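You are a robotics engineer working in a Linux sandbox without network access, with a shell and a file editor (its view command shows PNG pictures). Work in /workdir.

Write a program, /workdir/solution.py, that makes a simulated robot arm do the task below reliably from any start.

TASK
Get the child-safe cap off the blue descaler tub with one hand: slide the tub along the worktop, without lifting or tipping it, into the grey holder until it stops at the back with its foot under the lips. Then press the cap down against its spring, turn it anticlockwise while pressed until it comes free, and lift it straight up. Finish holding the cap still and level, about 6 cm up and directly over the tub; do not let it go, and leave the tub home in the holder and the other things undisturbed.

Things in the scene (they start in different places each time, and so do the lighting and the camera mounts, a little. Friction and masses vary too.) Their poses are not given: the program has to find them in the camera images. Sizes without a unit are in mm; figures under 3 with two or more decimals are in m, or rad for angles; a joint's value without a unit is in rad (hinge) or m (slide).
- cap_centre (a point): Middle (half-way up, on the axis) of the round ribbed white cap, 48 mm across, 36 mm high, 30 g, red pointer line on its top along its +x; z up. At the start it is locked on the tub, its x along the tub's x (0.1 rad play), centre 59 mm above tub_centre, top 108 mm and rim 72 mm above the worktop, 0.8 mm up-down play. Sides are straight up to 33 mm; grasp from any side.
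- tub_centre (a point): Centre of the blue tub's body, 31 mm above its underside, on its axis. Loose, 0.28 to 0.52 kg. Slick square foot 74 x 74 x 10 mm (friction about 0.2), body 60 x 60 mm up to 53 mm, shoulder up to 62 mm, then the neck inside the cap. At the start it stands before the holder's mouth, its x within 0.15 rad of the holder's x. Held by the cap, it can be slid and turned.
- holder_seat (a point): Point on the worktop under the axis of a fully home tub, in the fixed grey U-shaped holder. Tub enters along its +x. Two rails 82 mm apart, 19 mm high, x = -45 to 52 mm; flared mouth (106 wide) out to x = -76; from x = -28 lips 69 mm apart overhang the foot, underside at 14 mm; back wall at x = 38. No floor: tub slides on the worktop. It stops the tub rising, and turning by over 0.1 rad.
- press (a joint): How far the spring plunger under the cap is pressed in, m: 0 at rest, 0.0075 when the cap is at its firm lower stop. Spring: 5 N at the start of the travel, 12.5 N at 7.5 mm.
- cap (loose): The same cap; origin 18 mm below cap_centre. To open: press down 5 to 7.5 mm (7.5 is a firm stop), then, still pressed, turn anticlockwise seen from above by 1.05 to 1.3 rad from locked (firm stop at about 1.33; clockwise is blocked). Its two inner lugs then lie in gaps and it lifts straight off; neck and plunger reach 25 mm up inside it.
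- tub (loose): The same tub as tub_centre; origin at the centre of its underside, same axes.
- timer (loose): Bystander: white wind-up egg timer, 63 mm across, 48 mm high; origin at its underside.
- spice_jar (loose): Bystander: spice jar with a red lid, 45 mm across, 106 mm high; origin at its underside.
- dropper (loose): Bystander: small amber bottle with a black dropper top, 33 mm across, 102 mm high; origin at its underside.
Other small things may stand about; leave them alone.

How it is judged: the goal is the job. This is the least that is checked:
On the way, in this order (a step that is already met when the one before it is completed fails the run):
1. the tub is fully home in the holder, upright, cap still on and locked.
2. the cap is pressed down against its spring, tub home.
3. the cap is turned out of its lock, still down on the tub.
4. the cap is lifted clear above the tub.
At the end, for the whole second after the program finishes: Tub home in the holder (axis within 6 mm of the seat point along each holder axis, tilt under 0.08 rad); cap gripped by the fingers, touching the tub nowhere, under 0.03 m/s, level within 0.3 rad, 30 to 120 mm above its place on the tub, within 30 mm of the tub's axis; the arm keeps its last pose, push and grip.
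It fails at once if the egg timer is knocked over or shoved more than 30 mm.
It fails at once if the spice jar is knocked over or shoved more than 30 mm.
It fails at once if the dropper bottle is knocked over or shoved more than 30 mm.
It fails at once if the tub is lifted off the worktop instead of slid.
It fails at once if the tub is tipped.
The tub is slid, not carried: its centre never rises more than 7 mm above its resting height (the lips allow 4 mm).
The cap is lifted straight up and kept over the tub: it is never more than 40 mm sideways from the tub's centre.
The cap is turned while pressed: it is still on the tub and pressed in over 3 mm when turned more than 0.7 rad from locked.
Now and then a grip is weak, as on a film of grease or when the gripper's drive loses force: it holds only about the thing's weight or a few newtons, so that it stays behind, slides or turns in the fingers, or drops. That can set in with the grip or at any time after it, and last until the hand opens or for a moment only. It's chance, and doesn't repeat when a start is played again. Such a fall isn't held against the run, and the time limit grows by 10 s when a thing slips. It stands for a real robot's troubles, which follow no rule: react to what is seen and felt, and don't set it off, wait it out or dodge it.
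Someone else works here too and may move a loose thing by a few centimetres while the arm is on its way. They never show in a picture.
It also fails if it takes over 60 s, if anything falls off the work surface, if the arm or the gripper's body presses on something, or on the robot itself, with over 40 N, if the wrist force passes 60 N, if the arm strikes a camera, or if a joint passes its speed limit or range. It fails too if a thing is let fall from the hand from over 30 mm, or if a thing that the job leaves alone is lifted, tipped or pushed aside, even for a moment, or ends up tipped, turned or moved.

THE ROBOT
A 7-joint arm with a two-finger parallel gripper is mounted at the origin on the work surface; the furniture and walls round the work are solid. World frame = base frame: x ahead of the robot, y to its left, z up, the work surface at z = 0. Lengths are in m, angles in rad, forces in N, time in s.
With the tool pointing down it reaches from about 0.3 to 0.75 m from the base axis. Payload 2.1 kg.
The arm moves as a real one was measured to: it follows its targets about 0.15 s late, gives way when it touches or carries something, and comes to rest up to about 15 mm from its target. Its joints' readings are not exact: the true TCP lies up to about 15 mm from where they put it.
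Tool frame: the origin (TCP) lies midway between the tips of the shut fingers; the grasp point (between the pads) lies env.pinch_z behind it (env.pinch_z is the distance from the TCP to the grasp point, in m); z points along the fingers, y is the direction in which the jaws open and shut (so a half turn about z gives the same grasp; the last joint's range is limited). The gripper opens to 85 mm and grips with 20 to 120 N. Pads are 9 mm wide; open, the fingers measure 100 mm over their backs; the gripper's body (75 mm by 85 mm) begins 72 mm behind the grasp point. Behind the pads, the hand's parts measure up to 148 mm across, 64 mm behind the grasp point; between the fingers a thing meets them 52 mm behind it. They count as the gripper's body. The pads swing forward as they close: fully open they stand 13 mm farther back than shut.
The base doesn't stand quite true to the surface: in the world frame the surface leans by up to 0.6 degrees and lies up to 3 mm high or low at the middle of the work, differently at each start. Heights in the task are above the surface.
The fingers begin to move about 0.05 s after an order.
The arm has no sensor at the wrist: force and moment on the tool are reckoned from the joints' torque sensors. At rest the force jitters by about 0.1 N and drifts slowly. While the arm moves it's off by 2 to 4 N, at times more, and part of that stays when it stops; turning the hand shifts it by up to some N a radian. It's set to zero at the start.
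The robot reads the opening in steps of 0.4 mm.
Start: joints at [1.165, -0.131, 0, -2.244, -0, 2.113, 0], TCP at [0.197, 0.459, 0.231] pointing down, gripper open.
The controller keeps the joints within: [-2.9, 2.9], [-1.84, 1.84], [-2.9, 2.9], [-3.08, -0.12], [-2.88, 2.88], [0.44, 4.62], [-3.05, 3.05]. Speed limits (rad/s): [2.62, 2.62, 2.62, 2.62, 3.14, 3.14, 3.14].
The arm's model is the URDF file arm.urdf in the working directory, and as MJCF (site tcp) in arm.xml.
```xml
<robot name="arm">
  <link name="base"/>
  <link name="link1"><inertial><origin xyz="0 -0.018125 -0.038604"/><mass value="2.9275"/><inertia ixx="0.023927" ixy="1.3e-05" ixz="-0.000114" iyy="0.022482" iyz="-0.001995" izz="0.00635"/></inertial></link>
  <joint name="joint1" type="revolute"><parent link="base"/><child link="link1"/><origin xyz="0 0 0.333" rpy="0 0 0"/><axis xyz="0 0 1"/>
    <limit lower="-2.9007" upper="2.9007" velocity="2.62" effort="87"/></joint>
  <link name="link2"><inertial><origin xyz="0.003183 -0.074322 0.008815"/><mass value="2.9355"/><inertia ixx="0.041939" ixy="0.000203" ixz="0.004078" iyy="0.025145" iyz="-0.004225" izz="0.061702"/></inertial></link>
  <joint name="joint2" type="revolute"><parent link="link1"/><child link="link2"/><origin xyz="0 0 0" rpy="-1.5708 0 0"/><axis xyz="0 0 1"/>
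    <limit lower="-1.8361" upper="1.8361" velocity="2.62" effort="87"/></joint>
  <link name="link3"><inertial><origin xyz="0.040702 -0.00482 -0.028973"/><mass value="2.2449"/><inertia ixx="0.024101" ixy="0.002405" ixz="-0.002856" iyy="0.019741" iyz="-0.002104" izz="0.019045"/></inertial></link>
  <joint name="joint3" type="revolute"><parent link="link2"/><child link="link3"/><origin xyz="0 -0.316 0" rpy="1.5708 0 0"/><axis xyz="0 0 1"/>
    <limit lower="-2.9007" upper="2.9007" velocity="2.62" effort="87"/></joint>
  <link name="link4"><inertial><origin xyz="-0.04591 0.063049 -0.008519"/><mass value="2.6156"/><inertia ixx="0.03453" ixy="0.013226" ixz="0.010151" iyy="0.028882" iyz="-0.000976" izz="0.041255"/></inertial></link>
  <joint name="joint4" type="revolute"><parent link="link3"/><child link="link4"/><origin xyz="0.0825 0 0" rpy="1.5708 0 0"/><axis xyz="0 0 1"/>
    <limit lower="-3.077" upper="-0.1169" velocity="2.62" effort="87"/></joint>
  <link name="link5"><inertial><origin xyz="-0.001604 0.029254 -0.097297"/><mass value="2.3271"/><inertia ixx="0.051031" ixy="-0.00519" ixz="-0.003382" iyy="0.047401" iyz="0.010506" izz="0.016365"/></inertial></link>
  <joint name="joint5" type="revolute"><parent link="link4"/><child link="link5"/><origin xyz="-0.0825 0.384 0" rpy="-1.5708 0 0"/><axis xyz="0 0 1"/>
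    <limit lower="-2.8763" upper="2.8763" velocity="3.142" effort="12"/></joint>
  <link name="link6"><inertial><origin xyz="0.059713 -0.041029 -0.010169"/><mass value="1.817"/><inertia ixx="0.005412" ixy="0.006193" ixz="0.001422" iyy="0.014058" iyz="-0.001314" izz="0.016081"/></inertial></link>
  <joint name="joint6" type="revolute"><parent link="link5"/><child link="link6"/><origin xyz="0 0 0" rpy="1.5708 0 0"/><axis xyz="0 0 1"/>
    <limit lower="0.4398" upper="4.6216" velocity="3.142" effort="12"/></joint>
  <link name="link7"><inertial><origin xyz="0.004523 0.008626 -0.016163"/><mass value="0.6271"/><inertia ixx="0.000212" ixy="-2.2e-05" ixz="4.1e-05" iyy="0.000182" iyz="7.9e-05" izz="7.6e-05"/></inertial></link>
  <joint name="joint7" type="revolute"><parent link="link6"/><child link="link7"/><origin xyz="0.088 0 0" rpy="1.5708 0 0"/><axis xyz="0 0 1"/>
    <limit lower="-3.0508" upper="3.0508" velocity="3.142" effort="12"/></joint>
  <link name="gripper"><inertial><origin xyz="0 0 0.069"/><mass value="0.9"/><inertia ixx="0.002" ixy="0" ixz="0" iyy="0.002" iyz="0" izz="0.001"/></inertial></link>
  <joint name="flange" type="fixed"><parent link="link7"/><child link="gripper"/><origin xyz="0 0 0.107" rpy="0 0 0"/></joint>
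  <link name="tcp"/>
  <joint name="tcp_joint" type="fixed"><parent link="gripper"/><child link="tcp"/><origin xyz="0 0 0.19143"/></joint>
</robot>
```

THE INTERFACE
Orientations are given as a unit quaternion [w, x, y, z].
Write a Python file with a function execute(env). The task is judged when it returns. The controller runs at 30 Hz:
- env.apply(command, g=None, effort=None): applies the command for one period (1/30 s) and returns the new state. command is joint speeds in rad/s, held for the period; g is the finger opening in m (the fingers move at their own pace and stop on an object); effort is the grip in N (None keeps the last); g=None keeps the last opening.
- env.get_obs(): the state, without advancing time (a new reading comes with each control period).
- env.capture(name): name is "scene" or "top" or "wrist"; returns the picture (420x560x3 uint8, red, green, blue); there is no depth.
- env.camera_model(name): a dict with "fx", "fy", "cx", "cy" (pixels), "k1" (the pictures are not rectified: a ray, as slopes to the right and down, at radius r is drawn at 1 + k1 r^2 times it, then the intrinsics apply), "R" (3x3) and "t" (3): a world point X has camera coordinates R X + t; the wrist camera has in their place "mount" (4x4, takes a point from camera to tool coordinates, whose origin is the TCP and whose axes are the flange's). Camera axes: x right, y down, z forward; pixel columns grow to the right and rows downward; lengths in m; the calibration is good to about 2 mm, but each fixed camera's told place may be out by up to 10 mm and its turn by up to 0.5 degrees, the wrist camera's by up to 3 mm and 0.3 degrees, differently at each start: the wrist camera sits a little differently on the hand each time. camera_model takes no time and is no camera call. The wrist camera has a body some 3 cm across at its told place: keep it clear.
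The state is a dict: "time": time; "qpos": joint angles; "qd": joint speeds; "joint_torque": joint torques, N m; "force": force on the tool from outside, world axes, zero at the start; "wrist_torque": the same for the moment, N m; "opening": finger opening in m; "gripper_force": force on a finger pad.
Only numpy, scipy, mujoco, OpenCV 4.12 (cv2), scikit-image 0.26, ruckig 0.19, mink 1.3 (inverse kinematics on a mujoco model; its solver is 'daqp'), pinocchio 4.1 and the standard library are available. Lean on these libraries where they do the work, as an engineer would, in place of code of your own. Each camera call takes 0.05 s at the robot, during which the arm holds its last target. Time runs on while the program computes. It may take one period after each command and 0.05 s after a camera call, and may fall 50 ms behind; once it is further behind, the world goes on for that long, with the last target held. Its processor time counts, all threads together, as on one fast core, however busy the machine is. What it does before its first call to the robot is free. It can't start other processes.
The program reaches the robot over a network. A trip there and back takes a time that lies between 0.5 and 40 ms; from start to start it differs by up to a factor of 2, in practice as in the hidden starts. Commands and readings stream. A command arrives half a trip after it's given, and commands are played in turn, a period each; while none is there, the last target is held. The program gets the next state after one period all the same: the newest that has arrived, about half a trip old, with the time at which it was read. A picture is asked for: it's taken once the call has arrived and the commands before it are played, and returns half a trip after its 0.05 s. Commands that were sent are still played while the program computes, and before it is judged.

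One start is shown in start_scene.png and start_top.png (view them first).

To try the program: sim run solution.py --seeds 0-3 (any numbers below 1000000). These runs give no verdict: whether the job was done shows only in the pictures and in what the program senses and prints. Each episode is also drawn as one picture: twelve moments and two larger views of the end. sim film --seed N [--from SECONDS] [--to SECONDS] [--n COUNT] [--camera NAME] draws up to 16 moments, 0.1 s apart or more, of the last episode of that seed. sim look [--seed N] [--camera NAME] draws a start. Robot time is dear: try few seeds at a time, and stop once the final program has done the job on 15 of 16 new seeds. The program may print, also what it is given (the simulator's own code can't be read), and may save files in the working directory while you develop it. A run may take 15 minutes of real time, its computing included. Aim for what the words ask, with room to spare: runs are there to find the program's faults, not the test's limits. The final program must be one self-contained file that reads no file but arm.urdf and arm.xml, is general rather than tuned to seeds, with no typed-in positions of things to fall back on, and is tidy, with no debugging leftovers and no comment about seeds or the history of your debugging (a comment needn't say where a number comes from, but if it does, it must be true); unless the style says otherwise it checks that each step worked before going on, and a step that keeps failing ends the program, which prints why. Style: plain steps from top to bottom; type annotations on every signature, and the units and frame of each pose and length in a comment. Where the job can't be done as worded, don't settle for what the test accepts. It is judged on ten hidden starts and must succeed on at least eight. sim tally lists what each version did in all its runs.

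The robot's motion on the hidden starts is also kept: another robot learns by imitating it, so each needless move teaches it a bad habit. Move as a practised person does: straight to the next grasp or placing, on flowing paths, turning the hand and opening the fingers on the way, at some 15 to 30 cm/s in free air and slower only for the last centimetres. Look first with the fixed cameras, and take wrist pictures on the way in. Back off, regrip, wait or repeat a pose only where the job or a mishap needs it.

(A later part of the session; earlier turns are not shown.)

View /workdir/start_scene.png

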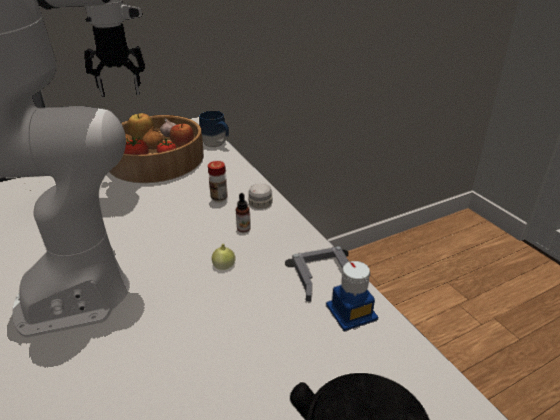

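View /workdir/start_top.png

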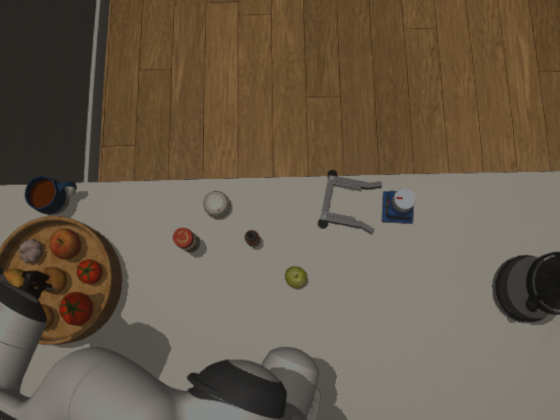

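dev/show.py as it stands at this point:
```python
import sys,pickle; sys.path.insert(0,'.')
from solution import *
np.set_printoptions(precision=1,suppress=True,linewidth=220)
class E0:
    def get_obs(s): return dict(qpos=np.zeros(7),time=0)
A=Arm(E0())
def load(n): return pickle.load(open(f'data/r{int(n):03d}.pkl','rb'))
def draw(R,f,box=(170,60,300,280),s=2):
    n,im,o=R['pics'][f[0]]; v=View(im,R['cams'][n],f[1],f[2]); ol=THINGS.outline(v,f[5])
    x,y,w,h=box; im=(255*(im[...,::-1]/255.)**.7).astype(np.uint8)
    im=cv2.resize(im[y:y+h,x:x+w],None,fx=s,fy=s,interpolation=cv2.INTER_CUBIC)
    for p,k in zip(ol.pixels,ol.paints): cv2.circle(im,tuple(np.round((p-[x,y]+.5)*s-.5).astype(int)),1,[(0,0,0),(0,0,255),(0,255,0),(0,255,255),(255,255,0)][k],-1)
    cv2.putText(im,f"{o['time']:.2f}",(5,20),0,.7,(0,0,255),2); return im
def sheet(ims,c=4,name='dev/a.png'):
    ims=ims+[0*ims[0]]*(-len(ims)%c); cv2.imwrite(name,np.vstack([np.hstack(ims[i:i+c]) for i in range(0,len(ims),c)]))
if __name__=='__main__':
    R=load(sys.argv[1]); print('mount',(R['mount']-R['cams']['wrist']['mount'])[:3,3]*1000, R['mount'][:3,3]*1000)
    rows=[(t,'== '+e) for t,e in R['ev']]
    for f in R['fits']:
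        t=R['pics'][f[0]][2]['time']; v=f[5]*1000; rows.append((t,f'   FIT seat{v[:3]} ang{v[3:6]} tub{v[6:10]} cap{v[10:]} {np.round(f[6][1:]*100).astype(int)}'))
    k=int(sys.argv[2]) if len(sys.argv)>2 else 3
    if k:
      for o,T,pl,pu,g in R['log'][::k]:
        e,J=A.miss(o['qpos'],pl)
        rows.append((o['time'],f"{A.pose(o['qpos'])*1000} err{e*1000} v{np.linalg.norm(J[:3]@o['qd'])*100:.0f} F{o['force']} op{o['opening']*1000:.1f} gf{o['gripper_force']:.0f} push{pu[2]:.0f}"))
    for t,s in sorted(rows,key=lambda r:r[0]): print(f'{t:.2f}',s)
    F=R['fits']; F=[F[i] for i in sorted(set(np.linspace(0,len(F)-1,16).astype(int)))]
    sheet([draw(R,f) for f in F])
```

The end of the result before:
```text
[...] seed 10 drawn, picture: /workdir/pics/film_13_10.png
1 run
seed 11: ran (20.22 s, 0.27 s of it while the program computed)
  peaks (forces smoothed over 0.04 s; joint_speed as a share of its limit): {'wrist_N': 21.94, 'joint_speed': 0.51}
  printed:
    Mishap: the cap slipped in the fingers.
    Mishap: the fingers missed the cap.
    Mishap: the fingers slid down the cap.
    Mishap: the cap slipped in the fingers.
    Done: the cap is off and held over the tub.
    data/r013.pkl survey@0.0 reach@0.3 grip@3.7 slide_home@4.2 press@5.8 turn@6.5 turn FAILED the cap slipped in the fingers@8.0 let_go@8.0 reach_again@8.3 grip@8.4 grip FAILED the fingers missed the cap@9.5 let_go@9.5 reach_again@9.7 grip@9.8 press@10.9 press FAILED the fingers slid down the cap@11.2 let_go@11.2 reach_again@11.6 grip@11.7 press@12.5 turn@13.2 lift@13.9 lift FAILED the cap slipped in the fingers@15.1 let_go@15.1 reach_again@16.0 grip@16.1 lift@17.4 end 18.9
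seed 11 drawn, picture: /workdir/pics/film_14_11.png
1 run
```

```bash
cd /workdir; python dev/show.py 13 2 | awk '$1>7.3' | cut -c1-160; python - <<'E'
import sys; sys.path.insert(0,'dev')
from show import *
R=load(13); F={f[0]:f for f in R['fits']}; ims=[]
for i,(n,im,o) in enumerate(R['pics']):
    if 7.5<o['time']<12.5 or 14.7<o['time']<17.5:
        if i in F: ims.append(draw(R,F[i],(220,130,230,230)))
        else:
            x=cv2.resize(im[130:360,220:450,::-1],None,fx=2,fy=2); cv2.putText(x,f"{o['time']:.2f}",(5,20),0,.7,(0,0,255),2); ims.append(x)
sheet(ims)
E
```

View /workdir/dev/a.png

```text
mount [-3.5 -0.1  1.3] [ -75.9   25.6 -172.1]
7.33    FIT seat[ 424.5 -154.1    0.6] ang[  -8.2  -11.8 1230.9] tub[ 1.  -0.1 -0.3  3. ] cap[  1.   -0.1  -7.6 618.9] [ 86  69  91 100]
7.33 [ 425.  -151.6   71.4  382.2] err[ 0.  -1.3  0.5 -0.  -3.1  7.3] v0 F[-0.1  0.8 23.6] op46.0 gf64 push-17
7.46 [ 424.8 -151.6   71.5  564.4] err[ 0.2 -1.3  0.5 -0.1 -3.1  0.2] v0 F[-1.1  0.9 22.6] op46.0 gf64 push-17
7.53 [ 424.8 -151.5   71.5  643.6] err[ 0.2 -1.3  0.4 -0.1 -3.2 12.8] v0 F[-1.7  0.1 22.5] op46.0 gf64 push-17
7.59 [ 424.7 -151.5   71.5  736.6] err[ 0.3 -1.3  0.4 -0.1 -3.2  9.7] v0 F[-0.7 -0.4 22.4] op46.0 gf64 push-17
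7.62    FIT seat[ 424.3 -154.3    1.3] ang[  -6.9  -11.6 1217.3] tub[ 1.2  0.1 -0.5  2. ] cap[   0.9   -0.1   -7.8 1030.1] [ 89  77  90 100]
7.71 [ 424.6 -151.5   71.5  873.8] err[ 0.3 -1.3  0.4 -0.1 -3.2  1.5] v0 F[-2.1  0.  23.7] op46.0 gf64 push-17
7.78 [ 423.7 -151.1   70.4  922.6] err[ 1.2 -1.6  1.5 -0.7 -5.  -0.3] v5 F[ 3.7 -3.4 10.8] op46.0 gf70 push-17
7.84 [ 422.7 -150.8   68.1  949.5] err[ 2.2 -1.9  3.8 -1.4 -6.9 -1.6] v3 F[ 4.3 -0.9 11.1] op46.0 gf70 push-17
7.91 [ 422.7 -150.8   66.9  955.3] err[ 2.2 -1.9  5.  -1.6 -7.3 -2.1] v0 F[ 0.2  0.  19.6] op46.0 gf71 push-17
7.99 == turn FAILED the cap slipped in the fingers
7.99 == let_go
8.03    FIT seat[ 424.3 -154.3    1.4] ang[  -8.2   -8.9 1207.6] tub[ 1.1  1.7 -0.3  4.1] cap[   1.     0.6   -9.  1194.9] [ 84  90  82 100]
8.03 [ 422.8 -150.8   67.   954.2] err[-0.   0.  -0.  -1.5 -7.  -6.2] v0 F[ 0.4 -0.1 14.6] op46.0 gf71 push-0
8.14 [ 423.3 -151.    68.4  954.1] err[-0.6  0.2 -1.4 -0.2 -3.5 -6.2] v3 F[-2.6 -0.4 10.2] op47.4 gf24 push-0
8.21 [ 423.1 -150.9   69.2  954.1] err[-0.3  0.1 -2.2  1.1  0.2 -6.2] v2 F[ 1.  -1.5  1.2] op56.8 gf0 push-0
8.28 [ 421.9 -150.5   68.   954.1] err[ 0.8 -0.3 -1.   1.4  1.  -6.2] v3 F[ 1.1 -2.6  2.7] op67.0 gf0 push-0
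8.31 == reach_again
8.34    FIT seat[ 424.7 -154.4    1.7] ang[  -8.3   -7.3 1207.7] tub[ 1.   1.6 -0.3  4. ] cap[  -0.1    0.2   22.5 1013. ] [81 45 83 68]
8.34 [ 420.7 -150.1   66.7  954.1] err[ 2.  -0.7  0.3  0.9 -0.4 -6.2] v2 F[-0.2 -1.2  0.9] op76.7 gf0 push-0
8.39 == grip
8.46 [ 420.4 -150.    66.   954.1] err[ 2.4 -0.9  1.   0.3 -1.8 -6.2] v0 F[-0.5 -1.6  1.1] op85.1 gf0 push-0
8.53 [ 420.7 -150.1   66.2  954.1] err[ 2.  -0.7  0.9  0.6 -1.3 -6.2] v1 F[-0.8 -0.9  0.2] op85.1 gf0 push-0
8.59 [ 421.7 -150.4   66.9  954.1] err[ 1.  -0.4  0.7  1.2  0.5 -6.2] v3 F[-1.3  0.   0.1] op85.1 gf0 push-0
8.66 [ 423.1 -150.9   68.4  954.1] err[-0.3  0.   0.8  2.4  3.8 -6.2] v4 F[-0.9  0.2 -0.6] op85.1 gf0 push-0
8.72 [ 423.9 -151.2   71.2  954.1] err[-1.2  0.2  1.1  3.1  5.9 -6.2] v5 F[-2.1 -0.6 -1.2] op85.1 gf0 push-0
8.79 [ 423.9 -151.2   75.2  954.1] err[-1.2  0.1  1.5  3.   5.6 -6.2] v7 F[-0.3 -0.1 -0.4] op85.1 gf0 push-0
8.86 [ 423.6 -151.1   80.2  954.1] err[-0.9 -0.2  1.8  2.6  4.4 -6.2] v8 F[-0.4 -0.6  0.1] op85.1 gf0 push-0
8.93 [ 423.4 -151.    85.7  954.1] err[-0.7 -0.5  1.8  2.2  3.4 -6.2] v8 F[-0.2 -1.7 -0.4] op85.1 gf0 push-0
8.99 [ 423.3 -151.    91.2  954.1] err[-0.6 -0.7  1.5  2.   2.9 -6.1] v8 F[-0.9 -1.7 -0.1] op85.1 gf0 push-0
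9.06 [ 423.3 -151.    96.1  954.1] err[-0.6 -0.9  1.1  1.9  2.7 -6.1] v7 F[ 0.1 -1.1 -0.1] op85.1 gf0 push-0
9.12 [ 423.3 -151.    99.8  954.1] err[-0.6 -1.   0.7  1.9  2.6 -6.1] v4 F[-0.7 -1.7  0.4] op85.1 gf0 push-0
9.19 [ 423.2 -151.   101.8  954. ] err[-0.6 -1.1  0.3  1.9  2.7 -6. ] v2 F[-0.3 -1.3  0.1] op78.9 gf0 push-0
9.26 [ 423.1 -151.1  102.6  953.7] err[-0.5 -1.   0.2  1.9  2.8 -5.8] v1 F[ 0.1 -0.4 -0.2] op69.1 gf0 push-0
9.32 [ 423.1 -151.3  102.7  953.3] err[-0.5 -0.8  0.2  2.   2.9 -5.3] v0 F[ 0.1 -0.3 -0. ] op59.0 gf0 push-0
9.39 [ 423.8 -151.9  103.3  952.5] err[-1.2 -0.2 -0.4  2.5  4.4 -4.5] v3 F[0.  0.5 1.2] op49.2 gf0 push-0
9.46 [ 424.3 -152.3  104.1  952.1] err[-1.7  0.2 -1.2  2.7  4.9 -4.2] v1 F[-2.5  2.7  4.7] op42.4 gf60 push-0
9.51 == grip FAILED the fingers missed the cap
9.51 == let_go
9.57 [ 424.2 -152.2  104.4  952.2] err[ 0.  -0.  -0.   2.5  4.4  0. ] v1 F[-1.2 -0.2 -0.3] op43.4 gf35 push-0
9.64 [ 424.  -152.2  104.3  952.1] err[ 0.2 -0.1  0.   2.2  3.6  0. ] v0 F[-1.2  0.4  0.1] op52.9 gf0 push-0
9.71 [ 424.  -152.2  104.4  952.1] err[ 0.2 -0.1 -0.1  2.1  3.1  0. ] v0 F[-1.6  1.2  0.7] op63.0 gf0 push-0
9.74 == reach_again
9.78    FIT seat[ 424.4 -155.     1.9] ang[  -8.5   -5.7 1206.9] tub[ 1.   4.3 -0.2  5.8] cap[  -0.4   -1.1  -10.9 1119. ] [96 73 76 88]
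9.78 [ 424.1 -152.2  104.6  952.1] err[ 0.1 -0.  -0.2  2.1  3.2  0. ] v1 F[-1.4  1.3  1.3] op73.1 gf0 push-0
9.82 == grip
9.89 [ 424.3 -152.3  104.7  952.2] err[-0.   0.  -0.3  2.2  3.5 -0. ] v0 F[-2.   1.1  1.1] op85.1 gf0 push-0
9.96 [ 424.3 -152.3  104.7  952.1] err[-0.   0.  -0.4  2.2  3.4  0. ] v0 F[-2.1  1.   1.2] op85.1 gf0 push-0
10.03 [ 424.1 -152.2  104.3  952.1] err[ 0.1 -0.1 -0.6  1.9  2.6 -0. ] v1 F[-2.3  1.7  1.6] op85.1 gf0 push-0
10.09 [ 423.4 -151.9  102.8  952.1] err[ 0.7 -0.3 -0.7  0.8 -0.4  0. ] v4 F[-0.8  0.6  2.6] op85.1 gf0 push-0
10.16 [ 422.8 -151.7  100.   952.2] err[ 1.  -0.6 -0.9 -0.4 -3.7 -0. ] v5 F[ 0.4 -1.8  4.4] op85.1 gf0 push-0
10.22 [ 422.7 -151.7   95.9  952.2] err[ 0.8 -0.7 -1.1 -0.7 -4.6 -0. ] v7 F[ 0.7 -1.1  3.7] op85.1 gf0 push-0
10.29 [ 422.6 -151.7   90.8  952.1] err[ 0.4 -0.8 -1.2 -0.5 -4.2  0.1] v8 F[ 0.4 -0.4  3.2] op85.1 gf0 push-0
10.36 [ 422.3 -151.8   85.3  951.6] err[ 0.2 -0.7 -1.1 -0.3 -3.5  0.5] v8 F[0.5 0.6 2.7] op85.1 gf0 push-0
10.43 [ 421.8 -152.    80.   950.8] err[ 0.3 -0.6 -0.9 -0.1 -3.   1.3] v7 F[0.2 0.1 0.4] op85.1 gf0 push-0
10.49 [ 421.3 -152.3   75.6  950. ] err[ 0.4 -0.4 -0.8  0.1 -2.6  2.2] v6 F[0.  0.2 2.2] op85.1 gf0 push-0
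10.56 [ 421.1 -152.4   72.5  949.5] err[ 0.4 -0.3 -0.7  0.2 -2.3  2.7] v3 F[-0.1 -1.7  1.1] op85.1 gf0 push-0
10.62 [ 421.2 -152.5   71.   949.5] err[ 0.2 -0.3 -0.6  0.2 -2.2  2.7] v2 F[-0.1 -1.3  1. ] op78.9 gf0 push-0
10.69 [ 421.2 -152.5   70.3  949.5] err[ 0.1 -0.3 -0.5  0.1 -2.4  2.7] v1 F[ 0.5 -1.4  1.5] op69.1 gf0 push-0
10.76 [ 421.1 -152.4   70.2  949.5] err[ 0.2 -0.3 -0.5  0.1 -2.6  2.7] v0 F[ 0.8 -1.9  1.8] op59.0 gf0 push-0
10.82 [ 421.1 -152.5   70.2  949.5] err[ 0.2 -0.3 -0.5  0.1 -2.6  2.7] v1 F[ 0.9 -1.4  2.8] op49.2 gf10 push-0
10.89    FIT seat[ 424.7 -154.6    1.8] ang[  -9.7   -5.9 1207.1] tub[1.  4.3 0.  6.4] cap[   0.4   -0.4  -10.1 1102. ] [87 85 55 88]
10.89 [ 421.6 -152.6   70.5  949.5] err[-0.3 -0.2 -0.8  0.6 -1.2  2.7] v0 F[-1.5 -2.   5.8] op46.7 gf62 push-0
10.95 == press
11.02 [ 421.6 -152.6   70.5  949.5] err[-0.3 -0.2 -0.8  0.6 -1.2  2.7] v1 F[ 0.3 -2.5  3.8] op46.0 gf71 push-17
11.08 [ 420.2 -152.1   69.   949.5] err[ 1.1 -0.7  0.8 -0.6 -4.6  2.7] v8 F[ 3.2 -2.3  6.3] op47.1 gf30 push-17
11.15 [ 418.8 -151.3   65.5  950. ] err[ 2.6 -1.5  4.5 -2.  -8.3  2. ] v4 F[ 5.6 -0.  10.6] op46.3 gf65 push-17
11.22 [ 419.  -151.4   64.6  950.1] err[ 2.2 -1.4  5.9 -2.1 -8.5  1.4] v0 F[ 3.5  0.7 10.4] op46.3 gf65 push-17
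11.25 == press FAILED the fingers slid down the cap
11.25 == let_go
11.28    FIT seat[ 424.3 -154.5    1.6] ang[ -10.1   -6.7 1207.1] tub[ 0.8  4.5 -0.2  0.5] cap[   0.1    1.4   -9.8 1059. ] [94 77 57 88]
11.28 [ 419.1 -151.4   64.6  950.1] err[-0.1 -0.   1.4 -2.1 -8.5 -1.1] v0 F[ 3.5  0.8 10.4] op46.3 gf65 push-0
11.40 [ 419.8 -151.6   65.8  950. ] err[-0.8  0.3  0.2 -0.9 -5.1 -1. ] v3 F[-2.2 -0.8  5.4] op47.8 gf14 push-0
11.47 [ 419.7 -151.6   66.8  950. ] err[-0.8  0.3 -0.8  0.2 -1.9 -1. ] v1 F[ 0.  -1.7  0.5] op57.2 gf0 push-0
11.53 [ 419.  -151.4   66.5  950. ] err[-0.1 -0.  -0.5  0.5 -1.1 -1. ] v2 F[ 0.7 -1.7  0.2] op67.3 gf0 push-0
11.57 == reach_again
11.60    FIT seat[ 424.6 -154.5    1.8] ang[  -9.4   -6.9 1207.6] tub[ 0.7  4.2 -0.2  5.8] cap[  -0.5   -0.1   -2.  1082. ] [ 91  44  88 100]
11.60 [ 418.2 -151.1   65.8  950. ] err[ 0.8 -0.3  0.1  0.2 -2.  -1. ] v1 F[ 0.1 -1.   0. ] op77.1 gf0 push-0
11.65 == grip
11.72 [ 417.9 -151.    65.7  950. ] err[ 1.  -0.4  0.3  0.1 -2.4 -1. ] v0 F[ 0.8 -1.   0.7] op85.1 gf0 push-0
11.78 [ 417.9 -151.    65.7  950. ] err[ 1.  -0.4  0.3  0.1 -2.4 -1. ] v0 F[ 0.8 -0.8  0.8] op85.1 gf0 push-0
11.85 [ 418.1 -151.1   65.9  950. ] err[ 0.9 -0.4  0.7  0.2 -1.9 -1. ] v1 F[ 0.7 -1.3  0.4] op85.1 gf0 push-0
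11.92 [ 419.1 -151.4   67.1  950. ] err[ 0.1 -0.1  1.   1.2  0.7 -1. ] v3 F[0.4 0.  0.1] op85.1 gf0 push-0
11.98 [ 420.3 -151.8   69.2  950. ] err[-0.9  0.2  1.3  2.3  3.9 -1. ] v4 F[ 0.7 -0.3  1.2] op85.1 gf0 push-0
12.05 [ 421.1 -152.1   71.8  950. ] err[-1.3  0.2  1.5  2.7  4.8 -1. ] v4 F[-1.1  0.3 -0.2] op85.1 gf0 push-0
12.12 [ 421.4 -152.2   74.3  950. ] err[-1.3  0.2  1.5  2.4  4.2 -1. ] v3 F[ 0.5  0.2 -0.2] op85.1 gf0 push-0
12.18 [ 421.4 -152.3   76.2  950. ] err[-1.2  0.1  1.4  2.1  3.2 -1. ] v2 F[-1.2 -1.1 -0.3] op83.6 gf0 push-0
12.25 [ 421.3 -152.2   77.3  949.9] err[-0.9  0.   1.1  1.9  2.7 -0.9] v1 F[-0.2 -1.  -0.3] op74.2 gf0 push-0
12.32 [ 421.2 -152.3   77.8  949.8] err[-0.8  0.   0.7  1.9  2.6 -0.8] v1 F[ 0.3 -1.2 -1. ] op64.1 gf0 push-0
12.38 [ 421.2 -152.4   78.   949.7] err[-0.9  0.1  0.5  2.   3.  -0.7] v0 F[ 0.4 -1.6 -0.6] op53.9 gf0 push-0
12.45 [ 421.2 -152.4   78.1  949.6] err[-0.8  0.1  0.4  1.9  2.8 -0.6] v1 F[-0.8 -0.2  4. ] op46.0 gf62 push-0
12.48    FIT seat[ 424.6 -154.7    2. ] ang[  -9.5   -6.5 1207.2] tub[ 0.7  4.1 -0.3  6.7] cap[  -0.8   -0.3   -2.2 1072.5] [ 90  92  83 100]
12.53 == press
12.57 [ 421.2 -152.4   79.1  949.5] err[-0.9  0.2 -0.5  2.2  3.4 -0.5] v1 F[-0.  -1.  -1.7] op46.0 gf61 push-7
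12.63 [ 421.  -152.3   78.9  949.5] err[-0.7  0.1 -0.4  1.9  2.8 -0.5] v1 F[ 0.2 -0.5 -1.3] op46.0 gf61 push-7
12.70 [ 420.2 -152.1   77.8  949.5] err[ 0.2 -0.1  0.6  1.   0.1 -0.5] v2 F[ 3.3 -3.   3.2] op46.0 gf62 push-8
12.77 [ 420.2 -152.1   77.   949.4] err[ 0.3 -0.   0.8  0.6 -1.  -0.3] v1 F[ 2.7 -1.9  6. ] op46.0 gf62 push-9
12.83 [ 420.2 -152.1   75.9  949.4] err[ 0.4  0.1  0.9  0.4 -1.4 -0.2] v2 F[ 1.2 -1.3  8.1] op46.0 gf62 push-11
12.90 [ 420.2 -152.1   74.5  949.4] err[ 0.6  0.3  1.   0.3 -1.9 -0. ] v2 F[0.2 0.5 9.3] op46.0 gf62 push-12
12.97 [ 420.2 -152.1   73.3  949.4] err[ 0.8  0.4  1.   0.1 -2.4  0.1] v2 F[1.5 0.2 9.8] op46.0 gf62 push-15
13.03 [ 420.1 -152.1   72.4  949.4] err[ 1.   0.4  1.2 -0.1 -3.   0.2] v1 F[ 2.5 -0.2 12. ] op46.0 gf62 push-17
13.10 [ 419.9 -152.    71.8  949.4] err[ 1.3  0.4  1.4 -0.4 -3.7  0.2] v0 F[ 4.5  0.4 12.9] op46.0 gf62 push-17
13.17    FIT seat[ 424.1 -154.4    1.4] ang[  -9.2   -4.1 1207.6] tub[ 0.6  4.3 -0.2 -0.6] cap[  -0.7    0.5   -9.  1063.6] [ 89  90  83 100]
13.17 [ 419.9 -152.    71.7  949.4] err[ 1.3  0.4  1.5 -0.5 -3.9  0.2] v0 F[ 5.   0.4 12.9] op46.0 gf62 push-17
13.22 == turn
13.28 [ 419.9 -152.    71.7  949.4] err[ 1.3  0.4  1.5 -0.4 -3.8  0.2] v0 F[ 4.4  0.3 12.8] op46.0 gf62 push-17
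13.35 [ 419.9 -152.    71.7  949.4] err[ 1.3  0.4  1.5 -0.4 -3.8  0.9] v0 F[ 4.4  0.2 12.7] op46.0 gf62 push-17
13.42 [ 419.9 -152.    71.7  955.3] err[ 1.3  0.4  1.5 -0.4 -3.8  1.5] v0 F[ 4.2  0.4 12.3] op46.0 gf62 push-17
13.45    FIT seat[ 424.1 -154.4    1.4] ang[  -8.6   -3.4 1210. ] tub[ 0.6  4.4 -0.2  1.7] cap[  -0.8    0.4   -8.5 1081.3] [ 89  84  83 100]
13.53 [ 419.7 -151.9   71.6  991.9] err[ 1.3  0.5  1.6 -0.5 -4.1  0.6] v1 F[ 2.7  0.1 13.9] op46.0 gf62 push-17
13.60 [ 419.6 -151.9   71.5 1017.6] err[ 1.3  0.5  1.7 -0.6 -4.4  2.4] v0 F[ 0.7 -2.5 12.6] op46.0 gf62 push-17
13.67 [ 419.4 -151.8   71.4 1043.1] err[ 1.3  0.5  1.8 -0.7 -4.7  2.6] v0 F[ 3.7 -1.9 12.3] op46.0 gf62 push-17
13.73 [ 419.3 -151.8   71.3 1061.9] err[ 1.3  0.5  1.9 -0.8 -4.8  1.8] v0 F[ 3.3 -2.1 11.6] op46.0 gf62 push-17
13.80    FIT seat[ 424.1 -154.4    1.5] ang[  -8.1   -3.3 1209. ] tub[ 0.5  4.4 -0.2  1.8] cap[  -0.8    1.    -8.9 1192. ] [ 87  81  90 100]
13.80 [ 419.3 -151.8   71.3 1070.1] err[ 1.3  0.5  1.9 -0.8 -4.9  0.8] v0 F[ 2.5 -1.1 12.3] op46.0 gf62 push-17
13.86 == lift
13.93 [ 419.3 -151.8   71.3 1071. ] err[ 1.3  0.5  1.9 -0.8 -4.9  0.8] v0 F[ 2.1 -1.2 12.1] op46.0 gf62 push-13
13.99 [ 419.4 -151.8   71.4 1071. ] err[ 1.2  0.6  1.8 -0.7 -4.6  0.8] v1 F[ 1.4 -1.1 11.7] op46.0 gf62 push-12
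14.06 [ 419.6 -151.9   72.  1071. ] err[ 1.   0.7  1.6 -0.3 -3.4  0.8] v1 F[-1.4  0.2 11.4] op46.0 gf62 push-11
14.12 [ 419.6 -151.9   73.  1071. ] err[ 1.   0.7  1.7  0.  -2.6  0.8] v2 F[-0.7 -0.3 10.4] op46.0 gf62 push-8
14.19 [ 419.6 -151.9   75.  1071. ] err[ 0.9  0.7  1.7  0.3 -1.8  0.8] v4 F[0.  0.8 8.1] op46.0 gf62 push-4
14.26 [ 419.7 -151.9   78.2 1071. ] err[ 0.8  0.7  1.6  0.8 -0.4  0.8] v6 F[-0.3  0.2  5.3] op46.0 gf62 push-0
14.32 [ 419.9 -152.    82.6 1071. ] err[0.6 0.8 1.4 1.6 1.9 0.8] v7 F[-0.7 -0.9 -1.7] op46.0 gf61 push-0
14.39 [ 420.3 -152.1   87.8 1071. ] err[0.2 1.  1.  2.5 4.4 0.8] v8 F[-0.7 -1.4 -0.7] op46.0 gf61 push-0
14.43    FIT seat[ 424.6 -154.7    2.5] ang[  -7.8   -4.6 1207.6] tub[ 0.5  4.6 -0.3  2.3] cap[  -0.9    0.    10.2 1218. ] [ 89  84  85 100]
14.51 [ 420.2 -152.1   97.8 1070.9] err[0.3 1.  0.3 2.7 5.1 0.9] v9 F[ 0.6 -0.8 -1.3] op46.0 gf61 push-0
14.57 [ 420.1 -152.1  103.3 1070.9] err[0.3 1.  0.1 2.7 5.  0.9] v8 F[ 0.4 -1.  -0.4] op46.0 gf61 push-0
14.64    FIT seat[ 424.3 -155.1    2.6] ang[  -9.1   -4.1 1207.2] tub[ 0.6  4.5 -0.1  1.5] cap[  -0.7    0.3   27.2 1206.5] [ 89  95  86 100]
14.64 [ 419.9 -152.   108.4 1070.9] err[0.5 1.  0.3 2.5 4.5 0.9] v8 F[-0.4  0.3  0.4] op46.0 gf61 push-0
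14.76 [ 419.9 -152.   117.6 1070.9] err[0.5 1.  0.5 2.1 3.3 0.9] v8 F[ 0.6 -1.   0. ] op46.0 gf61 push-0
14.82 [ 419.9 -152.   122.6 1070.9] err[0.4 1.1 0.8 2.1 3.3 0.9] v7 F[-0.7 -1.3 -1. ] op46.0 gf61 push-0
14.86    FIT seat[ 424.1 -155.4    2.9] ang[ -11.4   -4.  1206.1] tub[ 0.6  4.6 -0.   2.1] cap[  -0.6    0.2   43.8 1204.9] [ 84  98  79 100]
14.94 [ 420.1 -152.1  131.  1070.9] err[0.3 1.2 0.7 1.8 2.7 0.9] v7 F[-0.6 -1.5 -0.7] op46.0 gf61 push-0
15.01 [ 420.2 -152.1  135.  1070.8] err[0.1 1.3 0.3 1.8 2.7 1. ] v5 F[-0.8 -1.2 -0.6] op46.0 gf61 push-0
15.07 [ 420.2 -152.1  137.8 1070.8] err[0.1 1.3 0.1 1.8 2.6 1. ] v3 F[ 0.1 -0.2  0.7] op46.0 gf61 push-0
15.12 == lift FAILED the cap slipped in the fingers
15.12 == let_go
15.16    FIT seat[ 423.9 -155.6    2.1] ang[ -11.5   -2.6 1206.1] tub[ 0.5  4.6 -0.1 -0.9] cap[ -1.   -0.5   5.3 895.7] [79 98 86 15]
15.24 [ 420.  -152.1  140.3 1070.8] err[ 0.1 -0.   1.1  1.8  2.6  0. ] v1 F[-0.   0.  -0.5] op46.0 gf61 push-0
15.31 [ 420.3 -152.2  140.8 1070.8] err[-0.2  0.1  0.6  1.9  2.7  0. ] v1 F[ 0.4 -0.5  0.5] op46.0 gf61 push-0
15.38 [ 420.7 -152.3  141.1 1070.8] err[-0.6  0.2  0.1  2.1  3.3  0. ] v0 F[ 0.2 -0.2  0.6] op46.0 gf61 push-0
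15.44 [ 420.6 -152.3  141.  1070.8] err[-0.5  0.2 -0.4  2.   3.1  0. ] v0 F[-0.5 -0.4  0.4] op46.0 gf61 push-0
15.51 [ 420.4 -152.2  140.5 1070.8] err[-0.3  0.1 -1.2  1.6  2.1  0. ] v1 F[-0.8 -0.   0.9] op46.0 gf61 push-0
15.57 [ 420.1 -152.1  139.7 1070.8] err[-0.   0.  -1.7  1.   0.4  0. ] v1 F[0.6 1.  0.1] op46.0 gf61 push-0
15.64 [ 419.7 -152.   138.8 1070.8] err[ 0.4 -0.1 -1.9  0.3 -1.5  0. ] v1 F[ 2.  -0.4  1.1] op46.0 gf61 push-0
15.71 [ 419.5 -151.9  138.1 1070.8] err[ 0.6 -0.2 -1.9 -0.1 -2.7  0. ] v1 F[ 1.5 -0.7  1.7] op46.0 gf61 push-0
15.78 [ 419.4 -151.9  137.8 1070.8] err[ 0.7 -0.2 -1.7 -0.3 -3.3  0. ] v0 F[ 1.9 -1.8  1.8] op46.0 gf61 push-0
15.84 [ 419.4 -151.9  137.6 1070.8] err[-0.   0.   0.  -0.4 -3.5  0. ] v0 F[ 1.5 -1.7  2. ] op48.9 gf0 push-0
15.91 [ 419.5 -151.9  137.6 1070.8] err[-0.1  0.   0.1 -0.3 -3.3  0. ] v0 F[ 1.3 -1.8  2.4] op55.0 gf0 push-0
15.97 [ 419.5 -151.9  137.6 1070.8] err[-0.1  0.   0.1 -0.3 -3.3  0. ] v0 F[ 1.3 -1.6  2.2] op64.8 gf0 push-0
16.01 == reach_again
16.04    FIT seat[ 424.  -155.7    2. ] ang[ -11.3   -1.5 1206.3] tub[ 0.6  4.6 -0.  -2. ] cap[ -1.   -0.5   4.7 889. ] [81 92 85 15]
16.04 [ 419.5 -151.9  137.6 1070.8] err[-0.1  0.   0.1 -0.3 -3.3  0. ] v0 F[ 1.1 -1.6  2.3] op74.9 gf0 push-0
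16.09 == grip
16.16 [ 419.5 -151.9  137.7 1070.8] err[-0.1  0.   0.  -0.3 -3.3  0. ] v0 F[ 1.3 -1.8  2. ] op85.1 gf0 push-0
16.23 [ 419.5 -151.9  137.6 1070.8] err[-0.1  0.  -0.  -0.3 -3.3  0. ] v0 F[ 1.5 -1.8  1.9] op85.1 gf0 push-0
16.29 [ 419.3 -151.8  137.4 1070.8] err[ 0.1 -0.  -0.3 -0.3 -3.2  0. ] v1 F[ 1.8 -1.   2.2] op85.1 gf0 push-0
16.36 [ 419.1 -151.7  136.3 1070.8] err[ 0.3 -0.2 -0.8  0.1 -2.2  0. ] v3 F[ 1.7 -1.   2.8] op85.1 gf0 push-0
16.43 [ 418.8 -151.7  133.5 1070.6] err[ 0.6 -0.3 -1.1  0.5 -1.1  0.2] v5 F[-0.1  0.1  2.2] op85.1 gf0 push-0
16.49 [ 418.6 -151.9  129.  1070.2] err[ 0.9 -0.3 -1.2  0.8 -0.2  0.7] v8 F[-0.1 -1.2  2.7] op85.1 gf0 push-0
16.56 [ 418.5 -152.2  123.2 1069.5] err[ 1.1 -0.3 -1.4  1.1  0.5  1.4] v9 F[-0.4  0.7  1.9] op85.1 gf0 push-0
16.62 [ 418.6 -152.5  116.5 1069.1] err[ 1.  -0.1 -1.5  1.3  1.1  1.7] v10 F[-0.5 -1.4  3.9] op85.1 gf0 push-0
16.69 [ 418.8 -152.9  109.6 1069.6] err[ 0.9 -0.  -1.6  1.4  1.5  1.2] v10 F[-1.4 -0.9  3.1] op85.1 gf0 push-0
16.76 [ 419.1 -153.2  102.9 1070.3] err[ 0.6 -0.  -1.6  1.5  1.6  0.6] v10 F[ 0.  -0.2  1.1] op85.1 gf0 push-0
16.82 [ 419.4 -153.3   96.8 1070.4] err[ 0.3 -0.1 -1.5  1.4  1.4  0.4] v8 F[-0.9  0.8  1.7] op85.1 gf0 push-0
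16.89 [ 419.7 -153.4   92.  1070.4] err[ 0.1 -0.1 -1.3  1.3  1.   0.4] v6 F[-0.6  0.6  2. ] op85.1 gf0 push-0
16.96 [ 420.1 -153.5   88.7 1070.3] err[-0.2 -0.1 -1.   1.   0.5  0.6] v4 F[ 0.9 -0.6  1.1] op85.1 gf0 push-0
17.02 [ 420.2 -153.6   86.7 1070. ] err[-0.3 -0.1 -0.5  0.8  0.1  0.8] v2 F[ 0.1 -0.9  2. ] op78.9 gf0 push-0
17.09 [ 419.9 -153.5   85.7 1069.9] err[-0.1 -0.2 -0.   0.3 -1.1  1. ] v1 F[-0.5 -1.   1.4] op69.1 gf0 push-0
17.16 [ 419.8 -153.6   85.5 1069.7] err[ 0.  -0.2  0.1  0.1 -1.5  1.1] v0 F[-0.5 -2.3  1.9] op59.0 gf0 push-0
17.23 [ 422.1 -154.7   86.7 1069. ] err[-2.3  1.  -1.1  2.6  5.3  1.8] v3 F[ 0.4 -0.9  4.5] op49.2 gf28 push-0
17.29    FIT seat[ 424.4 -154.8    2. ] ang[ -11.6   -2.6 1207.4] tub[ 0.6  4.5 -0.1  2.2] cap[ -0.8  -0.4   4.8 908.9] [85 85 85 32]
17.29 [ 422.5 -155.1   87.2 1068.6] err[-2.7  1.4 -1.5  3.   6.4  2.3] v0 F[-2.  -0.3  2.3] op47.4 gf59 push-0
17.35 == lift
17.42 [ 422.5 -155.1   87.1 1068.6] err[-2.6  1.4 -1.5  2.9  6.3  2.3] v0 F[-1.4 -0.6  2.3] op47.4 gf59 push-0
17.48 [ 422.5 -155.1   87.1 1068.6] err[-2.6  1.4 -1.5  2.9  6.3  2.3] v0 F[-1.3 -0.5  2.2] op47.4 gf59 push-0
17.52    FIT seat[ 424.4 -154.8    2. ] ang[ -11.8   -3.1 1207.2] tub[ 0.6  4.5 -0.1  2.3] cap[ -0.8  -0.4   4.8 915.5] [86 87 84 29]
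17.60 [ 422.3 -155.    87.5 1068.6] err[-2.4  1.3 -0.8  2.8  6.   2.3] v1 F[ 1.7 -0.3 -1.4] op47.4 gf59 push-0
17.67 [ 422.1 -155.    88.4 1068.6] err[-2.1  1.2  0.2  2.7  5.6  2.3] v2 F[ 2.6 -0.9 -2.2] op47.4 gf60 push-0
17.73    FIT seat[ 424.4 -154.8    2.2] ang[ -11.6   -3.4 1207.4] tub[ 0.6  4.5 -0.1  1.5] cap[ -0.8   0.    7.7 920.5] [88 89 87 35]
17.73 [ 422.  -154.9   90.  1068.6] err[-1.9  1.2  1.4  2.8  6.   2.3] v3 F[ 1.6 -1.  -2.4] op47.4 gf60 push-0
17.85 [ 421.9 -154.9   96.4 1068.5] err[-1.5  1.2  2.4  2.7  5.7  2.3] v7 F[ 0.8 -0.9 -0.7] op47.4 gf60 push-0
17.92 [ 421.9 -154.9  101.5 1068.5] err[-1.3  1.2  2.3  2.4  5.1  2.3] v8 F[ 1.3 -0.4 -0.8] op47.4 gf60 push-0
17.95    FIT seat[ 424.3 -155.1    2.7] ang[ -12.1   -3.3 1207. ] tub[ 0.6  4.6 -0.1  1.7] cap[ -0.8  -0.   21.8 917.9] [87 95 84 35]
18.03 [ 421.4 -154.7  111.5 1068.5] err[-0.4  1.   1.7  1.1  1.5  2.3] v9 F[ 0.4 -0.8 -1.4] op47.4 gf60 push-0
18.10 [ 420.7 -154.4  117.  1068.5] err[ 0.6  0.8  1.5  0.3 -0.8  2.3] v8 F[ 1.1  0.1 -1.3] op47.4 gf60 push-0
18.17    FIT seat[ 424.1 -155.4    3. ] ang[ -13.5   -2.5 1206.9] tub[ 0.6  4.6 -0.1  0.1] cap[ -0.7   1.5  39.3 914.5] [ 86 100  77  41]
18.17 [ 420.3 -154.3  122.3 1068.5] err[ 1.2  0.7  1.6 -0.  -1.5  2.3] v8 F[-0.4 -1.2 -1.5] op47.4 gf60 push-0
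18.28 [ 420.6 -154.4  131.2 1068.5] err[ 1.3  0.8  1.3  0.2 -1.   2.4] v7 F[-0.4 -0.5 -0.7] op47.4 gf60 push-0
18.35 [ 420.9 -154.5  135.2 1068.5] err[ 1.1  0.9  1.2  0.4 -0.4  2.4] v5 F[ 0.  -0.5 -1.3] op47.4 gf60 push-0
18.38    FIT seat[ 423.9 -155.7    2.7] ang[ -15.7   -2.1 1205.9] tub[ 0.7  4.7 -0.   0.5] cap[ -0.7   0.6  53.6 904.8] [ 83 100  73  38]
18.47 [ 421.4 -154.7  139.8 1068.5] err[ 0.8  1.1  1.   0.4 -0.3  2.4] v3 F[-1.3 -0.5 -1.6] op47.4 gf60 push-0
18.53 [ 421.6 -154.8  141.  1068.5] err[ 0.7  1.2  0.9  0.4 -0.2  2.4] v1 F[-0.3 -0.7 -0.9] op47.4 gf60 push-0
18.60    FIT seat[ 423.8 -155.8    2.3] ang[ -17.2   -1.7 1205.8] tub[ 0.7  4.7 -0.   0.7] cap[ -0.8  -0.2  58.4 912.5] [83 98 74 35]
18.60 [ 421.7 -154.8  141.3 1068.5] err[0.6 1.2 1.  0.5 0.1 2.4] v0 F[-0.1 -0.3 -0.9] op47.4 gf60 push-0
18.72 [ 421.7 -154.8  141.3 1068.6] err[0.6 1.2 1.  0.5 0.1 2.2] v0 F[ 0.1  0.1 -1.1] op47.4 gf60 push-0
18.78 [ 421.8 -154.7  141.3 1068.8] err[0.5 1.1 1.  0.5 0.1 2. ] v0 F[-0.2  0.2 -0.7] op47.4 gf60 push-0
18.82    FIT seat[ 423.8 -155.8    2.4] ang[ -17.7   -1.6 1206.2] tub[ 0.6  4.6 -0.1 -0.2] cap[ -0.7  -0.3  58.7 920.5] [82 96 73 38]
```

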